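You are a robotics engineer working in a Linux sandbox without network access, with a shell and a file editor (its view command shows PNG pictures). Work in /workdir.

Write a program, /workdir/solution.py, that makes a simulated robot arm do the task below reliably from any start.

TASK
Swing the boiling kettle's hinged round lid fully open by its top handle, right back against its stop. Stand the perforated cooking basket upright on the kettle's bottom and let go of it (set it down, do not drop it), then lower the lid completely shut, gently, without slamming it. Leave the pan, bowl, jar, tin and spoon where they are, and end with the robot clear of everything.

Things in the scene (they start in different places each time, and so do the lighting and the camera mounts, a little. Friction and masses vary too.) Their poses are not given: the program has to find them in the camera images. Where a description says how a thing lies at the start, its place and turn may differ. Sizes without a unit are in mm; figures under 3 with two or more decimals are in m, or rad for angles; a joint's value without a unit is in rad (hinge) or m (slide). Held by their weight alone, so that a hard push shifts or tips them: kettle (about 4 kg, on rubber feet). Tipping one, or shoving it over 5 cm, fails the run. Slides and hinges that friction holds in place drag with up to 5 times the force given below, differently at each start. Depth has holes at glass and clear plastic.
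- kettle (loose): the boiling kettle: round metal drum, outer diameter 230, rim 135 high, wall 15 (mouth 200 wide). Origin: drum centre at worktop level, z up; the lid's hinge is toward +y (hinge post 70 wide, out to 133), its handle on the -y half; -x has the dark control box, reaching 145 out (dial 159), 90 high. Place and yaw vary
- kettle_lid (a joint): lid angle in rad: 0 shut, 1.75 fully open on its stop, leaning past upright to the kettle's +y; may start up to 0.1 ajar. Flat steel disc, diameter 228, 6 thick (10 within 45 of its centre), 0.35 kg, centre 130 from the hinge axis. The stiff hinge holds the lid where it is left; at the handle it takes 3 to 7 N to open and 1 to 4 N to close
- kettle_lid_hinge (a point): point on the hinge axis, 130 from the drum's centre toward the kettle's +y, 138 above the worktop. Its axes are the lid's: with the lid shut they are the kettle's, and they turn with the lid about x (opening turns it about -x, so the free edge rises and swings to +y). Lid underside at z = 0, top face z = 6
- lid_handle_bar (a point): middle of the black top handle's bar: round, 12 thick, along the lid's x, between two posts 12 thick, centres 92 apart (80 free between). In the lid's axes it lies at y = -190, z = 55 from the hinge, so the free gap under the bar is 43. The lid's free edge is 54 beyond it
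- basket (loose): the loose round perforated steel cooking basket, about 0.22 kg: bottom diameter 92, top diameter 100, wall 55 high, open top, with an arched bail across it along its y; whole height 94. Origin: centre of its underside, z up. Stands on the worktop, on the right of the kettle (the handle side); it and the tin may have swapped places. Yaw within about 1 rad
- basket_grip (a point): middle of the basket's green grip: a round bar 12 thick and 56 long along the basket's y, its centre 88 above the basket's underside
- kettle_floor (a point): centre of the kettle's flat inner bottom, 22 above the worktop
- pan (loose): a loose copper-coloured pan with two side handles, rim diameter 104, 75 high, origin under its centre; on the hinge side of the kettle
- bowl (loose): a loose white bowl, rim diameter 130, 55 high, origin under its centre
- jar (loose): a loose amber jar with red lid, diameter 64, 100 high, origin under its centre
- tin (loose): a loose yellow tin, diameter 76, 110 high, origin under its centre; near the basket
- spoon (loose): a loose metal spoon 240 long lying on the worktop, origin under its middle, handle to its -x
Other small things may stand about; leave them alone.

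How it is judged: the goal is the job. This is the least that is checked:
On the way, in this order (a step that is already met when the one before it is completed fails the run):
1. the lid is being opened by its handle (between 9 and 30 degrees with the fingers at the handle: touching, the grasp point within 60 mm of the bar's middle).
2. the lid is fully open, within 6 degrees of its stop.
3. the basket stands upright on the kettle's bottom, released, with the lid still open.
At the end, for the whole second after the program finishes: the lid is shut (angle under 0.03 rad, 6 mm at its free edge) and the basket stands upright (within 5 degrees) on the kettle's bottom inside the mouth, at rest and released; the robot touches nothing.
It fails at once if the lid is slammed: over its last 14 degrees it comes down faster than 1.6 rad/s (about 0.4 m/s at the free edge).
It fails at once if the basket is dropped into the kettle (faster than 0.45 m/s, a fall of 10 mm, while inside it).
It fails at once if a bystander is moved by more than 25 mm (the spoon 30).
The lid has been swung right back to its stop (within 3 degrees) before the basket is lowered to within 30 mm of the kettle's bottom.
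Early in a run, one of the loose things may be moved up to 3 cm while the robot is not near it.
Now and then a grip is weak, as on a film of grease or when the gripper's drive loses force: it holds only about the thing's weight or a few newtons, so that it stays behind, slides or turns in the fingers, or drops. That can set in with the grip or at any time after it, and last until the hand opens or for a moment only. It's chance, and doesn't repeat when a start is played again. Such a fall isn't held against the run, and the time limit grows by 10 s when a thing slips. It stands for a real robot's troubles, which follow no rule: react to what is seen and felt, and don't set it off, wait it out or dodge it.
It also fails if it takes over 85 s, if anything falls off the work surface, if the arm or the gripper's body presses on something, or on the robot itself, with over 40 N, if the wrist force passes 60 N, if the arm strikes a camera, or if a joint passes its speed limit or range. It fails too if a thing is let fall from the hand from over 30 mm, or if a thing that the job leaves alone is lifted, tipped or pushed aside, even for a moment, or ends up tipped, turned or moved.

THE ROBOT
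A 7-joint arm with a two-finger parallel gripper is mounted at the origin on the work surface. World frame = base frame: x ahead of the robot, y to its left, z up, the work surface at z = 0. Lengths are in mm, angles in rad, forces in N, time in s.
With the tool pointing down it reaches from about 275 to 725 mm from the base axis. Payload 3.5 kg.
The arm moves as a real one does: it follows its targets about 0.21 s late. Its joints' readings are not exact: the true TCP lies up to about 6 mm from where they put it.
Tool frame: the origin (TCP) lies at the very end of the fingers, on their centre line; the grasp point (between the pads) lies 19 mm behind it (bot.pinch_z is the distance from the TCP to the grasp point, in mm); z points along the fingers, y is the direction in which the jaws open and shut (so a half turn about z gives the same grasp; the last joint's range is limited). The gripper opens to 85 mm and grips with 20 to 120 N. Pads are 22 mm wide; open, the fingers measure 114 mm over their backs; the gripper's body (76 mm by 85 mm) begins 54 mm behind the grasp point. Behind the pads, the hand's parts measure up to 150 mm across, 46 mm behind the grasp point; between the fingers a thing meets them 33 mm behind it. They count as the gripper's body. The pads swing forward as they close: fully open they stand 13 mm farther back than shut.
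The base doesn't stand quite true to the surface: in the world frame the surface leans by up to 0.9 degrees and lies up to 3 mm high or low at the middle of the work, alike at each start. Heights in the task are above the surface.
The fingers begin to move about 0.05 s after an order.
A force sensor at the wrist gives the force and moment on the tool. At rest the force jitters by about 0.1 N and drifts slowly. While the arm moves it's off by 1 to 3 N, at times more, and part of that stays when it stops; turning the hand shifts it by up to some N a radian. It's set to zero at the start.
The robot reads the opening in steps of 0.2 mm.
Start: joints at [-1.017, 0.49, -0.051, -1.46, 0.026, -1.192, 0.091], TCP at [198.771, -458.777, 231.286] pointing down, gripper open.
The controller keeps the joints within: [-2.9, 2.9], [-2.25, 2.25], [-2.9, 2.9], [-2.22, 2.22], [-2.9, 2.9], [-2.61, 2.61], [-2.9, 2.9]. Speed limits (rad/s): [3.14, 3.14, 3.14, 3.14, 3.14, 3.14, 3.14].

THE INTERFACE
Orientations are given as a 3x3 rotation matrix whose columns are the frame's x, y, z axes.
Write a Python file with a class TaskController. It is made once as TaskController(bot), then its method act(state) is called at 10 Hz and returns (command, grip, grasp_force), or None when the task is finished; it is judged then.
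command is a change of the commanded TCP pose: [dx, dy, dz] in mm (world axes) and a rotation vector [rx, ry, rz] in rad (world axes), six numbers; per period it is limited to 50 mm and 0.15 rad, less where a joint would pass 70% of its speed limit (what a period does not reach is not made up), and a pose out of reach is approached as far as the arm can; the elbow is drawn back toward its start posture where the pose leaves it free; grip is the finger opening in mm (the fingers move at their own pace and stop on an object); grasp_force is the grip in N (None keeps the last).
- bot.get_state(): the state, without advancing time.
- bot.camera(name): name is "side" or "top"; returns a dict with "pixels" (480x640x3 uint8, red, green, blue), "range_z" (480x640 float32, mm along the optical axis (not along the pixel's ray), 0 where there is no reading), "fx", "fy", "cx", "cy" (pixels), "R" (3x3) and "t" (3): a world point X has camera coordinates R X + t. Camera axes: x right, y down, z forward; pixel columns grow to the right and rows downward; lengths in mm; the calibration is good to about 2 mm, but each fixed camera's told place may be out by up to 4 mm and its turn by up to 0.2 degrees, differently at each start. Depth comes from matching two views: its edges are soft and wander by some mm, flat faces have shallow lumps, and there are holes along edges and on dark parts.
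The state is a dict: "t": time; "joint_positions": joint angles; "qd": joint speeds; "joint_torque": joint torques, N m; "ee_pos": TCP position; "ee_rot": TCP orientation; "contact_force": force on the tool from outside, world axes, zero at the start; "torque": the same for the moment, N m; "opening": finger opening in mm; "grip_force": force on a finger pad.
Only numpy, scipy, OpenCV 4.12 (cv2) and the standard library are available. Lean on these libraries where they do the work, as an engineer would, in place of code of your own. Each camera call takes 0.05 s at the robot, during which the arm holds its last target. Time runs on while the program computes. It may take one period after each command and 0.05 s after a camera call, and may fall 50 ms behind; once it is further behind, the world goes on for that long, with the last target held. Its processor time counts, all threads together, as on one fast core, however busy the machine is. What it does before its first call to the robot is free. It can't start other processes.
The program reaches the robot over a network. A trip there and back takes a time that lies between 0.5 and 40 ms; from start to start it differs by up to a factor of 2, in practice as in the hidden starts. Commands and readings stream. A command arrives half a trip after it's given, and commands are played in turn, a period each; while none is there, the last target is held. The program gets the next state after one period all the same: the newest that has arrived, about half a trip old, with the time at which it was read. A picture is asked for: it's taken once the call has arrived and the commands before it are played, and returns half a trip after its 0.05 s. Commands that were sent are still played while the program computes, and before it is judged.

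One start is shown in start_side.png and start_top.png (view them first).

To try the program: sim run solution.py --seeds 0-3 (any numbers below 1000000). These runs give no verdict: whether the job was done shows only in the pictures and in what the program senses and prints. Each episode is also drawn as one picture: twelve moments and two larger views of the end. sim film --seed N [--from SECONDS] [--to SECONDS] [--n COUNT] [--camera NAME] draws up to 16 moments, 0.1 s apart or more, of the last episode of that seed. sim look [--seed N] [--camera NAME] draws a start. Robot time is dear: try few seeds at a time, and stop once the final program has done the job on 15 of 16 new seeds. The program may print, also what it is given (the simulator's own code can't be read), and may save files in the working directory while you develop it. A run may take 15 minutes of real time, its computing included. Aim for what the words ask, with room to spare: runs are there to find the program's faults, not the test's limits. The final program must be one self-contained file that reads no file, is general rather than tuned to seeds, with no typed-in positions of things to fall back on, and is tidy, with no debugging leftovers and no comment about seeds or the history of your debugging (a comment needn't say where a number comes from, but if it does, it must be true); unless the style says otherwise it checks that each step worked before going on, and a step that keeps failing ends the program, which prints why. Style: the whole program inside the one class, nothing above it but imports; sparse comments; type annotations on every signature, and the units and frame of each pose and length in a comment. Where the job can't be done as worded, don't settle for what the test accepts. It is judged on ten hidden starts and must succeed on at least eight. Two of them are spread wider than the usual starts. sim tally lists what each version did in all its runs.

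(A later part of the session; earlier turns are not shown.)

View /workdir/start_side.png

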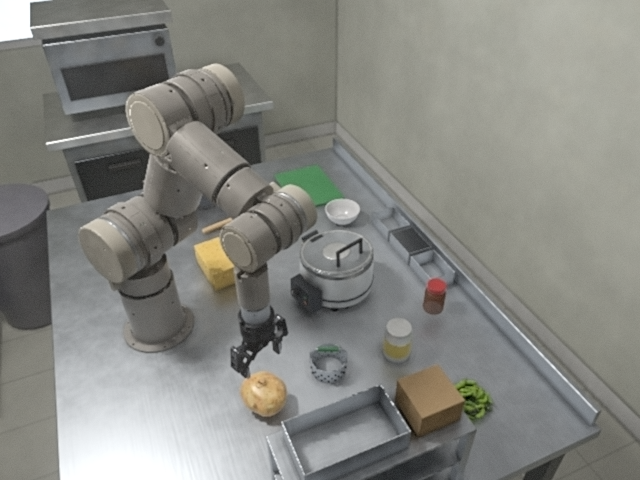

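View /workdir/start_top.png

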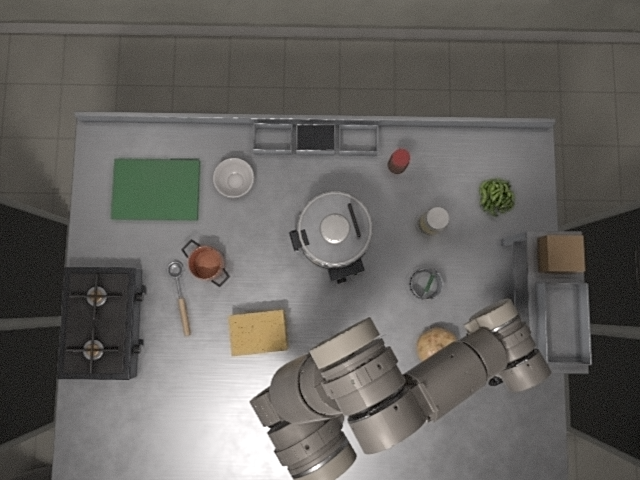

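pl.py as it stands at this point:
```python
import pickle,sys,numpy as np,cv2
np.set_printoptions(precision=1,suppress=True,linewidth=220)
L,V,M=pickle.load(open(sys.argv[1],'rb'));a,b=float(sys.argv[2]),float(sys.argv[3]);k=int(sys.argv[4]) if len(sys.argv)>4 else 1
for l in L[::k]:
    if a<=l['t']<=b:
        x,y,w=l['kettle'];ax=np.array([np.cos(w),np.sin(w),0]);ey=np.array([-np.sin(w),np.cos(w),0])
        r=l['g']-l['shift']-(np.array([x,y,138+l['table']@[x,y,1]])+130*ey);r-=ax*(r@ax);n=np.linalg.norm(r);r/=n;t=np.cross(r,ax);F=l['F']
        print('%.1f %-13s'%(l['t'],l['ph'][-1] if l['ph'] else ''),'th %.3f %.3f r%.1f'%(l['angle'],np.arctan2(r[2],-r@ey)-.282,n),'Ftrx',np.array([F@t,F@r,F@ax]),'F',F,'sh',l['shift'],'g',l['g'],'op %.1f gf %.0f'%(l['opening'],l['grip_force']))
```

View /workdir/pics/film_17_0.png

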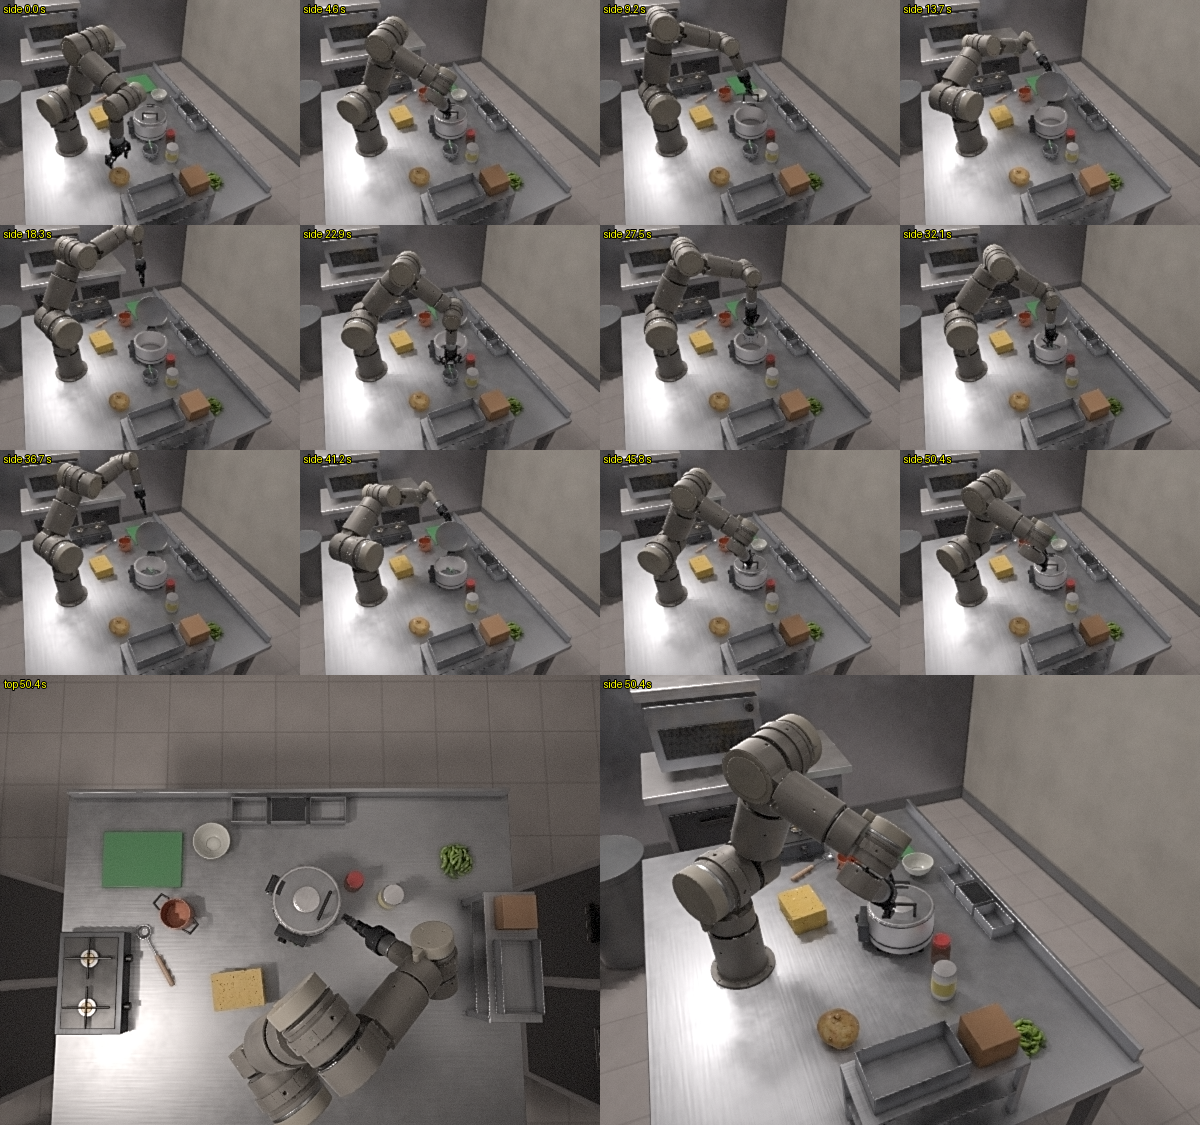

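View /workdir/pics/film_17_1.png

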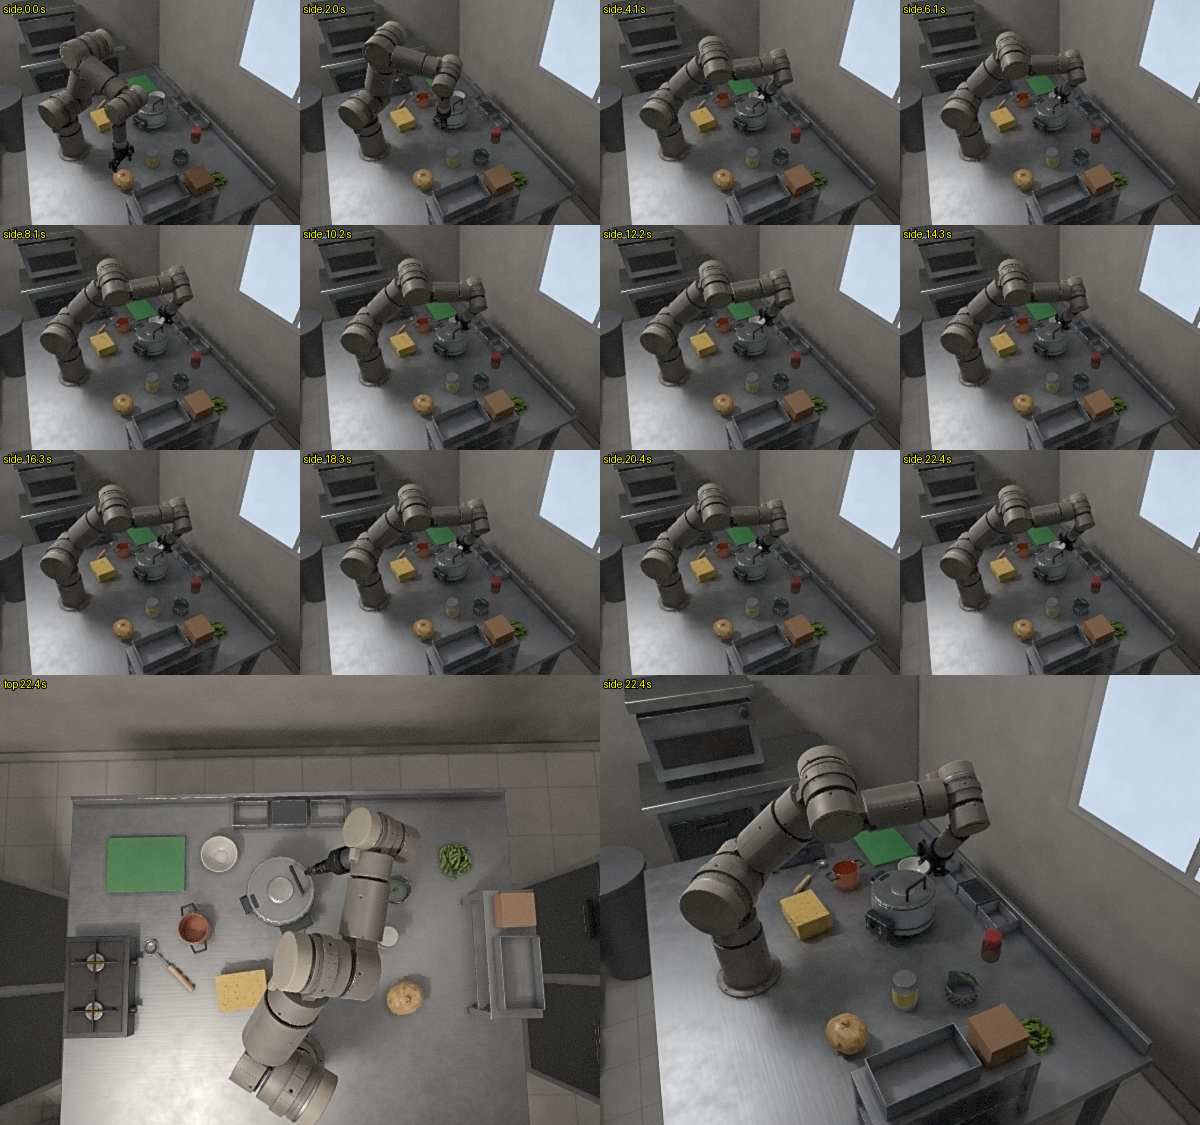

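```bash
cd /workdir; python3 pl.py logs/k531_-71.pkl 22 33 2 | cut -c1-20,62-;echo; python3 pl.py logs/k531_-71.pkl 37 48.5 2; python3 pl.py logs/k579_57.pkl 9.6 20.5 | grep -v -e travel -e settle -e tare; python3 - <<'E'
import pickle,numpy as np
np.set_printoptions(precision=1,suppress=True,linewidth=220)
for f in('k531_-71','k579_57'):
    L=pickle.load(open('/workdir/logs/%s.pkl'%f,'rb'))[0]
    L=[l for l in L if l['ph'] and l['ph'][-1] in('_travel','_settle') and l['opening']>25]
    R=np.array([l['ee_rot'] for l in L]);F=np.array([l['contact_force'] for l in L]);A=np.concatenate([R,np.tile(np.eye(3),(len(R),1,1))],2)
    x=np.linalg.lstsq(A.reshape(-1,6),F.ravel(),rcond=None)[0];print(x,(A@x-F).std(0))
    for l,e in list(zip(L,F-A@x))[:45:3]:print(round(l['t'],1),l['contact_force'],e)
E
```

```text
22.0 _tare         tF [ 2.8 -3.7  3.2] sh [ 0.1  5.  15.7] g [ 451.2 -262.6  142.5] op 44.1 gf 0
22.2 _probe        t3] F [-0.3  0.   0.1] sh [ 0.1  5.  15.7] g [ 451.4 -262.6  142.7] op 44.1 gf 0
22.4 _probe        t ] F [0.2 0.4 0.4] sh [ 0.1  5.  15.7] g [ 452.  -262.8  139.3] op 44.1 gf 0
22.6 _probe        t2] F [-0.5 -0.5 -0.4] sh [ 0.1  5.  15.7] g [ 451.5 -262.6  129.8] op 44.1 gf 0
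22.8 _probe        t1] F [ 0.4  0.6 -0.2] sh [ 0.1  5.  15.7] g [ 451.4 -262.6  120.1] op 44.1 gf 0
23.0 _probe        t3] F [-0.5 -0.4  0. ] sh [ 0.1  5.  15.7] g [ 451.4 -262.6  110.6] op 44.1 gf 0
23.2 _probe        t5] F [-0.4  0.3  0.1] sh [ 0.1  5.  15.7] g [ 451.4 -262.6  101.1] op 44.1 gf 0
23.4 _wait         t1] F [-0.1  0.1 -0.2] sh [ 0.1  5.  15.7] g [ 451.1 -262.4   92.9] op 44.1 gf 0
23.6 _wait         t2] F [ 0.1 -0.4 -0.2] sh [ 0.1  5.  15.7] g [ 451.3 -262.6   91.1] op 44.1 gf 0
23.8 _wait         t3] F [ 0.1 -0.4 -0.3] sh [ 0.1  5.  15.7] g [ 450.9 -262.4   90. ] op 36.9 gf 0
24.0 _wait         t1] F [-0.1 -0.5 -0.7] sh [ 0.1  5.  15.7] g [ 451.1 -262.5   90.2] op 28.9 gf 0
24.2 _wait         t2] F [ 0.1 -0.3 -0.6] sh [ 0.1  5.  15.7] g [ 451.3 -262.6   90.6] op 21.0 gf 0
24.4 _wait         t6] F [ 0.4 -0.5 -0.2] sh [ 0.1  5.  15.7] g [ 451.5 -262.6   90.8] op 13.0 gf 0
24.6 _wait         t2] F [-0.1  0.4  0.7] sh [ 0.1  5.  15.7] g [ 451.4 -262.6   90.8] op 10.6 gf 39
24.8 _wait         t6] F [-0.3  0.7  2.1] sh [ 0.1  5.  15.7] g [ 451.4 -262.6   90.8] op 10.6 gf 39
25.0 _travel       t6] F [-0.2  0.9  2.8] sh [ 0.1  5.  15.7] g [ 451.4 -262.6   90.8] op 10.6 gf 39
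25.2 _travel       t ] F [ 0.7 -0.9 -3.1] sh [ 0.1  5.  15.7] g [ 451.3 -262.4   91.7] op 10.6 gf 39
25.4 _travel       t5] F [-0.4  0.2 -3.3] sh [ 0.1  5.  15.7] g [ 449.7 -261.9  107.5] op 10.6 gf 39
25.6 _travel       t1] F [-0.4 -0.6 -2.9] sh [ 0.1  5.  15.7] g [ 451.  -262.4  143.1] op 10.6 gf 39
25.8 _travel       t5] F [ 0.3 -0.4 -2. ] sh [ 0.1  5.  15.7] g [ 451.3 -262.6  185.7] op 10.6 gf 39
26.0 _travel       t3] F [-0.1 -1.1 -1.7] sh [ 0.1  5.  15.7] g [ 451.7 -262.1  228.7] op 10.6 gf 39
26.2 _travel       t] F [-0.6 -0.9 -1.8] sh [ 0.1  5.  15.7] g [ 455.3 -252.9  260.5] op 10.6 gf 39
26.4 _travel       t] F [ 0.3 -1.9 -2.3] sh [ 0.1  5.  15.7] g [ 468.9 -223.3  271.2] op 10.6 gf 39
26.6 _travel       t] F [-0.7  0.7 -2. ] sh [ 0.1  5.  15.7] g [ 484.5 -184.3  270.7] op 10.6 gf 39
26.8 _travel       t] F [-1.7 -0.3 -3.2] sh [ 0.1  5.  15.7] g [ 501.2 -144.2  268.5] op 10.6 gf 39
27.0 _travel       t] F [-0.1 -0.3 -2. ] sh [ 0.1  5.  15.7] g [ 516.1 -105.3  265.5] op 10.6 gf 39
27.2 _settle       t] F [ 0.4  0.6 -3. ] sh [ 0.1  5.  15.7] g [527.5 -80.7 262.9] op 10.6 gf 39
27.4 _settle       t] F [ 0.1 -0.3 -2.1] sh [ 0.1  5.  15.7] g [530.4 -73.4 262.2] op 10.6 gf 39
27.6 _travel       t] F [-0.2  0.3 -2.3] sh [ 0.1  5.  15.7] g [531.4 -71.2 262. ] op 10.6 gf 39
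27.8 _travel       t] F [-1.3  0.2 -2.3] sh [ 0.1  5.  15.7] g [531.2 -71.5 261.4] op 10.6 gf 39
28.0 _travel       t] F [ 0.   0.1 -1.2] sh [ 0.1  5.  15.7] g [532.1 -71.1 250.5] op 10.6 gf 39
28.2 _travel       t] F [-0.7 -0.1 -2.7] sh [ 0.1  5.  15.7] g [531.6 -71.  225.9] op 10.6 gf 39
28.4 _travel       t7] F [-1.1 -0.7 -2.1] sh [ 0.1  5.  15.7] g [531.6 -70.9 196.9] op 10.6 gf 39
28.6 _travel       t1] F [ 0.1 -0.1 -2.8] sh [ 0.1  5.  15.7] g [531.4 -70.8 167.8] op 10.6 gf 39
28.8 _settle       t2] F [-0.5 -0.6 -3.3] sh [ 0.1  5.  15.7] g [531.  -70.8 147.6] op 10.6 gf 39
29.0 _settle       t1] F [-0.2 -0.3 -2.3] sh [ 0.1  5.  15.7] g [531.4 -71.  141. ] op 10.6 gf 39
29.2 _tare         t1] F [-0.1 -0.5 -2.4] sh [ 0.1  5.  15.7] g [531.5 -71.  139.8] op 10.6 gf 39
29.4 _probe        t1] F [-0.1  0.   0.1] sh [ 0.1  5.  15.7] g [531.  -71.  139.1] op 10.6 gf 39
29.6 _probe        t3] F [-0.2  0.2 -0.6] sh [ 0.1  5.  15.7] g [531.1 -71.  137.8] op 10.6 gf 39
29.8 _probe        t3] F [ 0.   0.7 -0.3] sh [ 0.1  5.  15.7] g [531.6 -71.  135.9] op 10.6 gf 39
30.0 _probe        t1] F [0.  0.2 0. ] sh [ 0.1  5.  15.7] g [531.3 -71.  133.4] op 10.6 gf 39
30.2 _probe        t1] F [ 0.1  0.4 -0.1] sh [ 0.1  5.  15.7] g [531.3 -71.  131. ] op 10.6 gf 39
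30.4 _probe        t4] F [ 0.4 -0.2 -0. ] sh [ 0.1  5.  15.7] g [531.2 -71.  128.7] op 10.6 gf 39
30.6 _probe        t1] F [-0.1  0.  -0.1] sh [ 0.1  5.  15.7] g [531.2 -71.  126.3] op 10.6 gf 39
30.8 _probe        t2] F [0.4 0.5 0.4] sh [ 0.1  5.  15.7] g [531.2 -71.  124. ] op 10.6 gf 39
31.0 _probe        t1] F [-0.1  0.   0. ] sh [ 0.1  5.  15.7] g [531.2 -71.  121.6] op 10.6 gf 39
31.2 _probe        t3] F [ 0.5  0.6 -0.1] sh [ 0.1  5.  15.7] g [531.2 -71.  119.3] op 10.6 gf 39
31.4 _probe        t1] F [0.2 0.  0. ] sh [ 0.1  5.  15.7] g [531.2 -71.  116.9] op 10.6 gf 39
31.6 _probe        t5] F [-1.   1.4  9.1] sh [ 0.1  5.  15.7] g [531.2 -71.  114.6] op 10.6 gf 40
31.8 _wait         t4] F [-1.8  1.8 16.6] sh [ 0.1  5.  15.7] g [532.  -71.5 114.6] op 10.6 gf 41
32.0 _wait         t3] F [0.5 0.4 3. ] sh [ 0.1  5.  15.7] g [531.7 -71.3 114.2] op 12.7 gf 0
32.2 _wait         t4] F [-0.2  0.4  1.9] sh [ 0.1  5.  15.7] g [531.  -71.  113.2] op 17.5 gf 0
32.4 _wait         t2] F [-0.   0.3  2.2] sh [ 0.1  5.  15.7] g [530.9 -71.  113.2] op 27.6 gf 0
32.6 _travel       t2] F [0.2 0.  2.1] sh [ 0.1  5.  15.7] g [530.7 -71.  113.1] op 36.1 gf 0
32.8 _travel       t3] F [-0.3  0.1  1.2] sh [ 0.1  5.  15.7] g [529.5 -70.8 121.2] op 36.1 gf 0

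37.0 _travel       th 1.824 1.830 r255.6 Ftrx [-1.7  1.3  0.8] F [ 0.4 -1.   2. ] sh [ 0.1  5.  15.7] g [609.3 185.4 380. ] op 33.9 gf 0
37.2 _travel       th 1.824 1.863 r242.9 Ftrx [-1.7  1.5 -0.7] F [-0.9 -0.3  2.2] sh [ 0.1  5.  15.7] g [615.2 182.9 364.8] op 33.9 gf 0
37.4 _settle       th 1.824 1.894 r233.1 Ftrx [-0.7  1.1  0. ] F [0.  0.  1.3] sh [ 0.1  5.  15.7] g [619.6 181.8 352.5] op 33.9 gf 0
37.6 _settle       th 1.824 1.898 r230.7 Ftrx [-1.   1.2 -0.4] F [-0.4  0.   1.5] sh [ 0.1  5.  15.7] g [621.4 180.2 350.1] op 33.9 gf 0
37.8 _settle       th 1.824 1.886 r233.3 Ftrx [-1.2  2.1 -0.2] F [-0.1  0.2  2.4] sh [ 0.1  5.  15.7] g [622.4 178.9 353.9] op 33.9 gf 0
38.0 _tare         th 1.824 1.889 r232.6 Ftrx [-1.   1.9 -0.3] F [-0.2  0.4  2.1] sh [ 0.1  5.  15.7] g [622.3 179.  352.9] op 33.9 gf 0
38.2 _probe        th 1.824 1.890 r232.3 Ftrx [-0.4  0.1  0.4] F [ 0.3 -0.4  0.3] sh [ 0.1  5.  15.7] g [622.3 179.1 352.5] op 33.9 gf 0
38.4 _probe        th 1.824 1.886 r229.8 Ftrx [-0.6  0.7  0.8] F [ 0.7 -0.4  0.9] sh [ 0.1  5.  15.7] g [623.8 176.1 350.9] op 33.9 gf 0
38.6 _probe        th 1.824 1.881 r222.2 Ftrx [ 0.7 -0.2 -0.2] F [-0.   0.5 -0.6] sh [ 0.1  5.  15.7] g [625.2 169.7 345.3] op 33.9 gf 0
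38.8 _probe        th 1.824 1.868 r217.4 Ftrx [-0.1 -0.   0.1] F [ 0.1 -0.2  0.1] sh [ 0.1  5.  15.7] g [627.1 163.3 342.8] op 33.9 gf 0
39.0 _probe        th 1.824 1.857 r211.3 Ftrx [0.5 0.  0. ] F [ 0.2  0.4 -0.2] sh [ 0.1  5.  15.7] g [629.1 156.6 339. ] op 33.9 gf 0
39.2 _probe        th 1.824 1.842 r204.9 Ftrx [ 0.1 -0.  -0.5] F [-0.4  0.2 -0.1] sh [ 0.1  5.  15.7] g [631.2 149.1 335.2] op 33.9 gf 0
39.4 _wait         th 1.824 1.829 r199.6 Ftrx [-0.2 -0.1  0.4] F [ 0.3 -0.4  0. ] sh [ 0.1  5.  15.7] g [632.8 142.8 332. ] op 33.9 gf 0
39.6 _take_handle  th 1.824 1.818 r199.1 Ftrx [0.3 0.7 0.4] F [0.6 0.3 0.5] sh [ 0.1  5.  15.7] g [633.5 140.1 332.8] op 33.9 gf 0
39.8 _take_handle  th 1.824 1.824 r197.5 Ftrx [0.3 0.2 0.2] F [0.3 0.2 0.1] sh [ 0.1  5.  15.7] g [633.1 140.6 330.7] op 29.4 gf 0
40.0 _take_handle  th 1.824 1.826 r198.0 Ftrx [0.2 0.3 0.2] F [0.3 0.2 0.1] sh [ 0.1  5.  15.7] g [633.3 141.1 331. ] op 24.4 gf 0
40.2 _take_handle  th 1.824 1.827 r198.0 Ftrx [0.3 0.2 0.3] F [0.4 0.2 0. ] sh [ 0.1  5.  15.7] g [633.3 141.2 330.9] op 19.4 gf 0
40.4 _take_handle  th 1.824 1.827 r198.0 Ftrx [ 0.1 -0.   0.3] F [ 0.3 -0.1 -0. ] sh [ 0.1  5.  15.7] g [633.4 141.2 330.9] op 14.3 gf 0
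40.6 _take_handle  th 1.824 1.829 r197.9 Ftrx [ 3.6 -0.5  0.1] F [ 1.3  2.6 -2.3] sh [ 0.1  5.2 15.5] g [633.5 141.7 330.4] op 10.2 gf 39
40.8 _take_handle  th 1.824 1.828 r198.0 Ftrx [ 4.  -0.7  0.3] F [ 1.6  2.7 -2.6] sh [ 0.2  5.3 15.4] g [633.5 141.7 330.4] op 10.2 gf 39
41.0 _take_handle  th 1.824 1.827 r198.1 Ftrx [ 4.7 -0.4 -0. ] F [ 1.5  3.5 -2.7] sh [ 0.2  5.4 15.2] g [633.5 141.7 330.4] op 10.2 gf 39
41.2 _swing        th 1.818 1.826 r198.1 Ftrx [ 4.8 -0.2 -0.2] F [ 1.5  3.8 -2.6] sh [ 0.3  5.4 15.1] g [633.5 141.7 330.4] op 10.2 gf 39
41.4 _swing        th 1.788 1.827 r198.1 Ftrx [ 4.   0.4 -2.2] F [-0.4  4.2 -1.7] sh [ 0.2  5.4 15.1] g [633.6 141.7 330.4] op 10.2 gf 39
41.6 _swing        th 1.734 1.817 r197.7 Ftrx [ 5.1  3.7 -3.2] F [-0.3  7.   0.6] sh [ 0.2  5.6 15.3] g [632.9 140.1 331.2] op 10.2 gf 40
41.8 _swing        th 1.656 1.779 r197.1 Ftrx [ 5.  -1.5 -1.6] F [ 0.   4.  -3.7] sh [ 0.1  5.6 15.3] g [630.  133.8 334.4] op 10.2 gf 39
42.0 _swing        th 1.558 1.719 r196.6 Ftrx [ 5.4 -8.7  3.3] F [  3.5  -0.1 -10.1] sh [ 0.1  5.4 14.9] g [625.2 124.1 338.8] op 10.2 gf 39
42.2 _swing        th 1.458 1.635 r196.5 Ftrx [  6.4 -11.5   2.9] F [  3.5   0.7 -13. ] sh [ 0.1  5.1 14.2] g [618.4 109.8 344.2] op 10.2 gf 39
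42.4 _swing        th 1.358 1.536 r196.8 Ftrx [  4.7 -12.7   0.9] F [  1.4   1.  -13.5] sh [ 0.   4.9 13.3] g [610.6  92.9 349.3] op 10.2 gf 39
42.6 _swing        th 1.258 1.437 r197.3 Ftrx [  5.9 -11.7   0.9] F [  2.6   3.4 -12.4] sh [-0.   4.8 12.5] g [602.8  75.4 352.8] op 10.2 gf 39
42.8 _swing        th 1.158 1.337 r197.5 Ftrx [  5.9 -11.7   1.9] F [  3.9   4.  -12. ] sh [-0.   4.7 11.6] g [594.7  57.4 354.1] op 10.2 gf 39
43.0 _swing        th 1.058 1.236 r197.8 Ftrx [  5.8 -11.8   1.1] F [  3.6   5.4 -11.5] sh [-0.   4.7 10.8] g [586.5  39.3 353.4] op 10.2 gf 39
43.2 _swing        th 0.958 1.135 r197.9 Ftrx [  5.2 -11.5   1.1] F [  3.9   5.8 -10.6] sh [0.  4.8 9.9] g [578.5  21.3 350.7] op 10.2 gf 39
43.4 _swing        th 0.858 1.027 r199.0 Ftrx [  4.  -11.9   1.5] F [  4.2   5.7 -10.5] sh [0.1 5.  9.1] g [570.1   2.  346.5] op 10.2 gf 39
43.6 _swing        th 0.758 0.928 r198.9 Ftrx [  4.6 -12.    3.1] F [ 6.3  6.5 -9.6] sh [0.3 5.2 8.3] g [562.4 -14.8 339.6] op 10.2 gf 39
43.8 _swing        th 0.658 0.827 r199.0 Ftrx [  4.1 -12.2   2.4] F [ 6.   7.2 -9.1] sh [0.5 5.5 7.5] g [554.9 -31.1 330.9] op 10.2 gf 39
44.0 _swing        th 0.558 0.728 r199.0 Ftrx [  3.9 -12.2   3.8] F [ 7.5  7.4 -8.3] sh [0.8 5.9 6.8] g [547.8 -46.4 320.4] op 10.2 gf 39
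44.2 _swing        th 0.458 0.626 r199.6 Ftrx [  3.2 -10.8   5.2] F [ 8.5  6.1 -6.5] sh [1.2 6.2 6.1] g [541.3 -61.6 308.6] op 10.2 gf 39
44.4 _swing        th 0.358 0.524 r200.1 Ftrx [ 3.7 -7.4 -0.7] F [ 2.6  7.5 -2.8] sh [1.4 6.5 5.7] g [535.3 -75.7 295.2] op 10.2 gf 39
44.6 _swing        th 0.265 0.429 r200.7 Ftrx [ 2.7 -4.2  0.8] F [ 2.8  4.2 -0.7] sh [1.5 6.8 5.5] g [530.  -87.9 281.6] op 10.2 gf 40
44.8 _swing        th 0.197 0.327 r201.0 Ftrx [ 2.3 -1.5 -1.4] F [-0.3  2.9  1. ] sh [1.5 6.8 5.4] g [524.9 -99.6 265.5] op 10.2 gf 40
45.0 _swing        th 0.148 0.244 r201.3 Ftrx [ 3.1  1.5 -2.8] F [-2.4  1.4  3.4] sh [1.5 6.8 5.4] g [ 521.3 -108.1  251.7] op 10.2 gf 40
45.2 _swing        th 0.112 0.183 r201.5 Ftrx [ 2.3  3.  -2.5] F [-2.9 -0.5  3.4] sh [1.4 6.8 5.5] g [ 519.  -113.8  241. ] op 10.2 gf 40
45.4 _swing        th 0.087 0.135 r201.2 Ftrx [ 2.1  9.6 -2.1] F [-5.2 -6.4  5.8] sh [1.2 6.5 5.6] g [ 517.2 -117.5  232.3] op 10.2 gf 41
45.6 _swing        th 0.068 0.100 r200.8 Ftrx [ 2.4  8.5 -0.7] F [-3.6 -6.1  5.4] sh [0.9 6.  5.9] g [ 516.1 -120.2  226. ] op 10.2 gf 41
45.8 _swing        th 0.054 0.079 r200.5 Ftrx [2.8 7.4 0.1] F [-2.3 -5.4  5.2] sh [0.7 5.6 6. ] g [ 515.5 -121.9  222. ] op 10.2 gf 41
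46.0 _swing        th 0.040 0.062 r200.2 Ftrx [2.2 5.9 0.5] F [-1.5 -4.6  4.1] sh [0.6 5.2 6.2] g [ 514.7 -122.8  218.9] op 10.2 gf 41
46.2 _swing        th 0.026 0.048 r199.8 Ftrx [2.6 7.4 0.3] F [-2.2 -5.7  4.9] sh [0.4 4.8 6.3] g [ 514.4 -123.8  216.2] op 10.2 gf 41
46.4 _swing        th 0.012 0.034 r199.6 Ftrx [2.1 5.6 0.7] F [-1.3 -4.5  3.7] sh [0.3 4.5 6.4] g [ 514.  -124.7  213.7] op 10.2 gf 41
46.6 _swing        th -0.002 0.019 r199.2 Ftrx [2.7 6.7 1.4] F [-1.  -5.7  4.5] sh [0.1 4.1 6.6] g [ 513.6 -125.7  210.9] op 10.2 gf 41
46.8 _swing        th -0.016 0.006 r199.0 Ftrx [2.6 5.4 1.8] F [-0.3 -4.8  4. ] sh [-0.   3.8  6.7] g [ 513.3 -126.5  208.4] op 10.2 gf 41
47.0 _swing        th -0.030 -0.008 r198.8 Ftrx [2.4 5.8 1.6] F [-0.6 -5.2  3.9] sh [-0.2  3.5  6.8] g [ 513.  -127.3  205.7] op 10.2 gf 41
47.2 _wait         th -0.009 -0.013 r198.8 Ftrx [19.1 12.2 -4. ] F [-6.4 -4.5 21.7] sh [-0.2  3.5  6.8] g [ 512.8 -127.6  204.7] op 10.2 gf 42
47.4 _wait         th -0.009 -0.012 r198.8 Ftrx [ 7.   6.5 -2.4] F [-3.9 -3.   8.5] sh [-0.2  3.5  6.8] g [ 512.8 -127.5  205. ] op 10.2 gf 41
47.6 _wait         th -0.009 -0.011 r197.7 Ftrx [-0.2  0.   0.5] F [ 0.5 -0.3 -0.2] sh [-0.2  3.5  6.8] g [ 513.  -126.3  204.8] op 28.3 gf 0
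47.8 _travel       th -0.009 -0.009 r196.9 Ftrx [-0.1 -0.   0.3] F [ 0.3 -0.1 -0.1] sh [-0.2  3.5  6.8] g [ 512.9 -125.4  205. ] op 30.0 gf 0
48.0 _travel       th -0.009 -0.007 r197.5 Ftrx [ 0.  -0.2  1.1] F [ 1.1 -0.3 -0. ] sh [-0.2  3.5  6.8] g [ 512.6 -125.8  205.6] op 30.0 gf 0
48.2 _travel       th -0.009 0.018 r205.7 Ftrx [-0.7 -0.1  0.5] F [ 0.4 -0.3 -0.8] sh [-0.2  3.5  6.8] g [ 506.4 -130.   212.8] op 30.0 gf 0
48.4 _travel       th -0.009 0.061 r226.5 Ftrx [-0.  -0.3  0.6] F [ 0.6 -0.  -0.1] sh [-0.2  3.5  6.8] g [ 496.7 -144.   228.2] op 30.0 gf 0
9.6 _probe        th -0.013 0.106 r233.7 Ftrx [ 0.1 -0.   0.1] F [0.  0.1 0.1] sh [0. 0. 0.] g [607.4 -24.1 232. ] op 33.9 gf 0
9.7 _probe        th -0.013 0.105 r233.5 Ftrx [ 0.2 -0.   0.2] F [0.1 0.1 0.1] sh [0. 0. 0.] g [607.4 -24.  231.9] op 33.9 gf 0
9.8 _probe        th -0.013 0.103 r233.0 Ftrx [ 0.5  0.7 -0.2] F [ 0.  -0.5  0.7] sh [0. 0. 0.] g [607.6 -23.6 231.2] op 33.9 gf 0
9.9 _probe        th -0.013 0.097 r230.6 Ftrx [-0.1  0.  -0.4] F [-0.4 -0.2 -0.1] sh [0. 0. 0.] g [607.4 -21.8 229. ] op 33.9 gf 0
10.0 _probe        th -0.013 0.089 r229.5 Ftrx [10.6 12.1 -4.4] F [-1.  -8.6 14.3] sh [0. 0. 0.] g [607.5 -21.3 226.8] op 33.9 gf 8
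10.1 _wait         th -0.013 0.085 r229.1 Ftrx [ 27.8  25.1 -11.3] F [ -5.  -16.8  35. ] sh [0. 0. 0.] g [607.7 -21.1 226. ] op 33.9 gf 17
10.2 _wait         th -0.013 0.083 r229.3 Ftrx [ 26.4  29.9 -11.5] F [ -3.  -21.6  35.3] sh [0. 0. 0.] g [607.9 -21.5 225.6] op 32.6 gf 19
10.3 _wait         th -0.013 0.081 r230.3 Ftrx [14.5 23.2 -7. ] F [  0.2 -18.   21.8] sh [0. 0. 0.] g [608.1 -22.6 225.6] op 30.0 gf 14
10.4 _wait         th -0.013 0.083 r230.4 Ftrx [ 8.  19.  -5.1] F [  1.3 -15.7  14.2] sh [0. 0. 0.] g [608.  -22.5 226. ] op 30.0 gf 10
14.3 _probe        th -0.018 0.101 r233.9 Ftrx [-0.1 -0.  -0.1] F [-0.1 -0.1 -0.1] sh [0. 0. 0.] g [607.7 -24.6 231.1] op 33.9 gf 0
14.4 _probe        th -0.018 0.100 r233.6 Ftrx [ 0.  -0.1 -0.3] F [-0.4 -0.  -0. ] sh [0. 0. 0.] g [607.6 -24.4 230.8] op 33.9 gf 0
14.5 _probe        th -0.018 0.098 r233.0 Ftrx [-0.2 -0.4 -0.4] F [-0.5  0.1 -0.4] sh [0. 0. 0.] g [607.8 -24.  230. ] op 33.9 gf 0
14.6 _probe        th -0.018 0.091 r230.3 Ftrx [ 1.3  2.  -0.2] F [ 0.4 -1.3  1.9] sh [0. 0. 0.] g [607.6 -22.  227.6] op 33.9 gf 2
14.7 _probe        th -0.018 0.086 r229.6 Ftrx [18.9 16.5 -6.7] F [ -2.7 -10.5  23.6] sh [0. 0. 0.] g [607.8 -21.7 226.3] op 33.9 gf 11
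14.8 _wait         th -0.018 0.082 r229.2 Ftrx [ 39.6  31.2 -15. ] F [ -7.7 -19.8  48.1] sh [0. 0. 0.] g [608.  -21.4 225.4] op 33.9 gf 21
14.9 _wait         th -0.018 0.080 r229.5 Ftrx [ 37.8  35.2 -14.9] F [ -5.8 -23.9  47.9] sh [0. 0. 0.] g [608.2 -21.8 225. ] op 32.6 gf 23
15.0 _wait         th -0.018 0.079 r230.5 Ftrx [22.1 25.3 -8.6] F [ -1.5 -18.   29.7] sh [0. 0. 0.] g [608.3 -22.9 225.1] op 30.0 gf 16
15.1 _wait         th -0.018 0.081 r230.6 Ftrx [13.4 20.4 -6.2] F [  0.1 -15.7  19.8] sh [0. 0. 0.] g [608.2 -22.9 225.5] op 30.0 gf 12
19.0 _probe        th -0.008 0.111 r233.8 Ftrx [-0.   0.   0.1] F [ 0.1  0.  -0. ] sh [0. 0. 0.] g [607.3 -23.8 233.1] op 33.9 gf 0
19.1 _probe        th -0.008 0.111 r233.6 Ftrx [-0.1  0.2 -0.1] F [-0.  -0.3  0. ] sh [0. 0. 0.] g [607.2 -23.6 233.1] op 33.9 gf 0
19.2 _probe        th -0.008 0.109 r233.2 Ftrx [ 0.2  0.4 -0.3] F [-0.1 -0.3  0.3] sh [0. 0. 0.] g [607.5 -23.2 232.6] op 33.9 gf 0
19.3 _probe        th -0.008 0.104 r230.9 Ftrx [-0.4 -0.1  0.4] F [ 0.4  0.1 -0.4] sh [0. 0. 0.] g [607.3 -21.5 230.6] op 33.9 gf 0
19.4 _probe        th -0.008 0.098 r228.6 Ftrx [ 7.5  9.1 -3.3] F [-0.7 -6.5 10.4] sh [0. 0. 0.] g [607.2 -19.7 228.5] op 33.9 gf 6
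19.5 _wait         th -0.008 0.094 r228.2 Ftrx [25.  20.7 -9.6] F [ -4.8 -13.1  30.8] sh [0. 0. 0.] g [607.4 -19.6 227.6] op 33.9 gf 16
19.6 _wait         th -0.008 0.092 r228.5 Ftrx [ 22.9  24.7 -10.5] F [ -3.7 -17.7  30.3] sh [0. 0. 0.] g [607.6 -20.  227.2] op 32.6 gf 17
19.7 _wait         th -0.008 0.090 r229.5 Ftrx [13.1 18.9 -6.6] F [ -0.8 -14.4  19. ] sh [0. 0. 0.] g [607.8 -21.1 227.2] op 30.0 gf 11
19.8 _wait         th -0.008 0.092 r229.6 Ftrx [ 6.1 14.4 -4.4] F [  0.5 -12.   11. ] sh [0. 0. 0.] g [607.7 -21.  227.6] op 30.0 gf 8
[-6.2 -4.2  1.1 -1.7 -7.3  0.9] [0.5 0.6 0.5]
0.0 [0. 0. 0.] [ 0.3 -0.   0.1]
0.7 [-1.  -0.1 -0.7] [-0.8 -0.1 -0.6]
1.0 [-0.4 -0.2 -0.1] [ 0.  -0.2 -0.1]
1.3 [-2.5 -0.1  0.7] [-1.4 -0.3  0.1]
1.6 [-1.9  1.3  1.5] [0.  1.1 0.2]
1.9 [-2.5 -0.4  2. ] [ 0.5 -0.5  0.3]
2.2 [-4.9 -0.2  1.9] [-0.9  0.  -0.1]
2.5 [-4.3 -0.5  1.5] [-0.  -0.2 -0.5]
2.8 [-4.2 -0.6  1.7] [ 0.2 -0.2 -0.3]
3.3 [-4.7 -1.5  1.5] [-0.2 -1.2 -0.5]
3.6 [-4.7 -0.3  0.3] [ 0.2  0.2 -1.5]
3.9 [-4.7 -0.4  1.5] [ 0.3  0.1 -0.2]
14.7 [-6.1 -6.7 -5.8] [ 0.1 -0.2 -0.6]
15.0 [-6.7 -6.8 -5.6] [-0.4 -0.3 -0.5]
15.3 [-6.5 -6.3 -5.3] [-0.3  0.2 -0.2]
[ 1.5  0.4  1.9 -0.1  1.8  2.8] [0.7 3.  2.3]
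0.0 [0. 0. 0.] [-0.2 -0.3 -0.9]
0.8 [ 0.1  0.7 -1.7] [-0.1  0.4 -2.6]
1.1 [-1.1  0.3  1.1] [-1.4  0.   0.2]
1.4 [1.  1.  1.1] [0.3 0.5 0.3]
1.7 [-0.4  1.7  0.1] [-1.4  0.7 -0.7]
2.0 [1.2 2.  0.5] [-0.2  0.6 -0.3]
2.3 [2.6 2.5 1.2] [1.1 0.6 0.3]
2.6 [ 1.5  3.9 -0.1] [-0.1  1.5 -1.1]
2.9 [1.8 4.6 0.3] [ 0.3  1.6 -0.9]
3.2 [2.  3.7 0.5] [ 0.5  0.6 -0.8]
3.5 [1.5 3.7 1. ] [ 0.   0.5 -0.4]
4.0 [1.2 3.5 1.3] [-0.3  0.4 -0.1]
4.3 [1.9 3.5 0.8] [ 0.5  0.4 -0.6]
4.6 [1.3 4.1 1. ] [-0.2  0.9 -0.3]
6.0 [0.9 4.5 0.6] [-0.6  1.4 -0.8]
```

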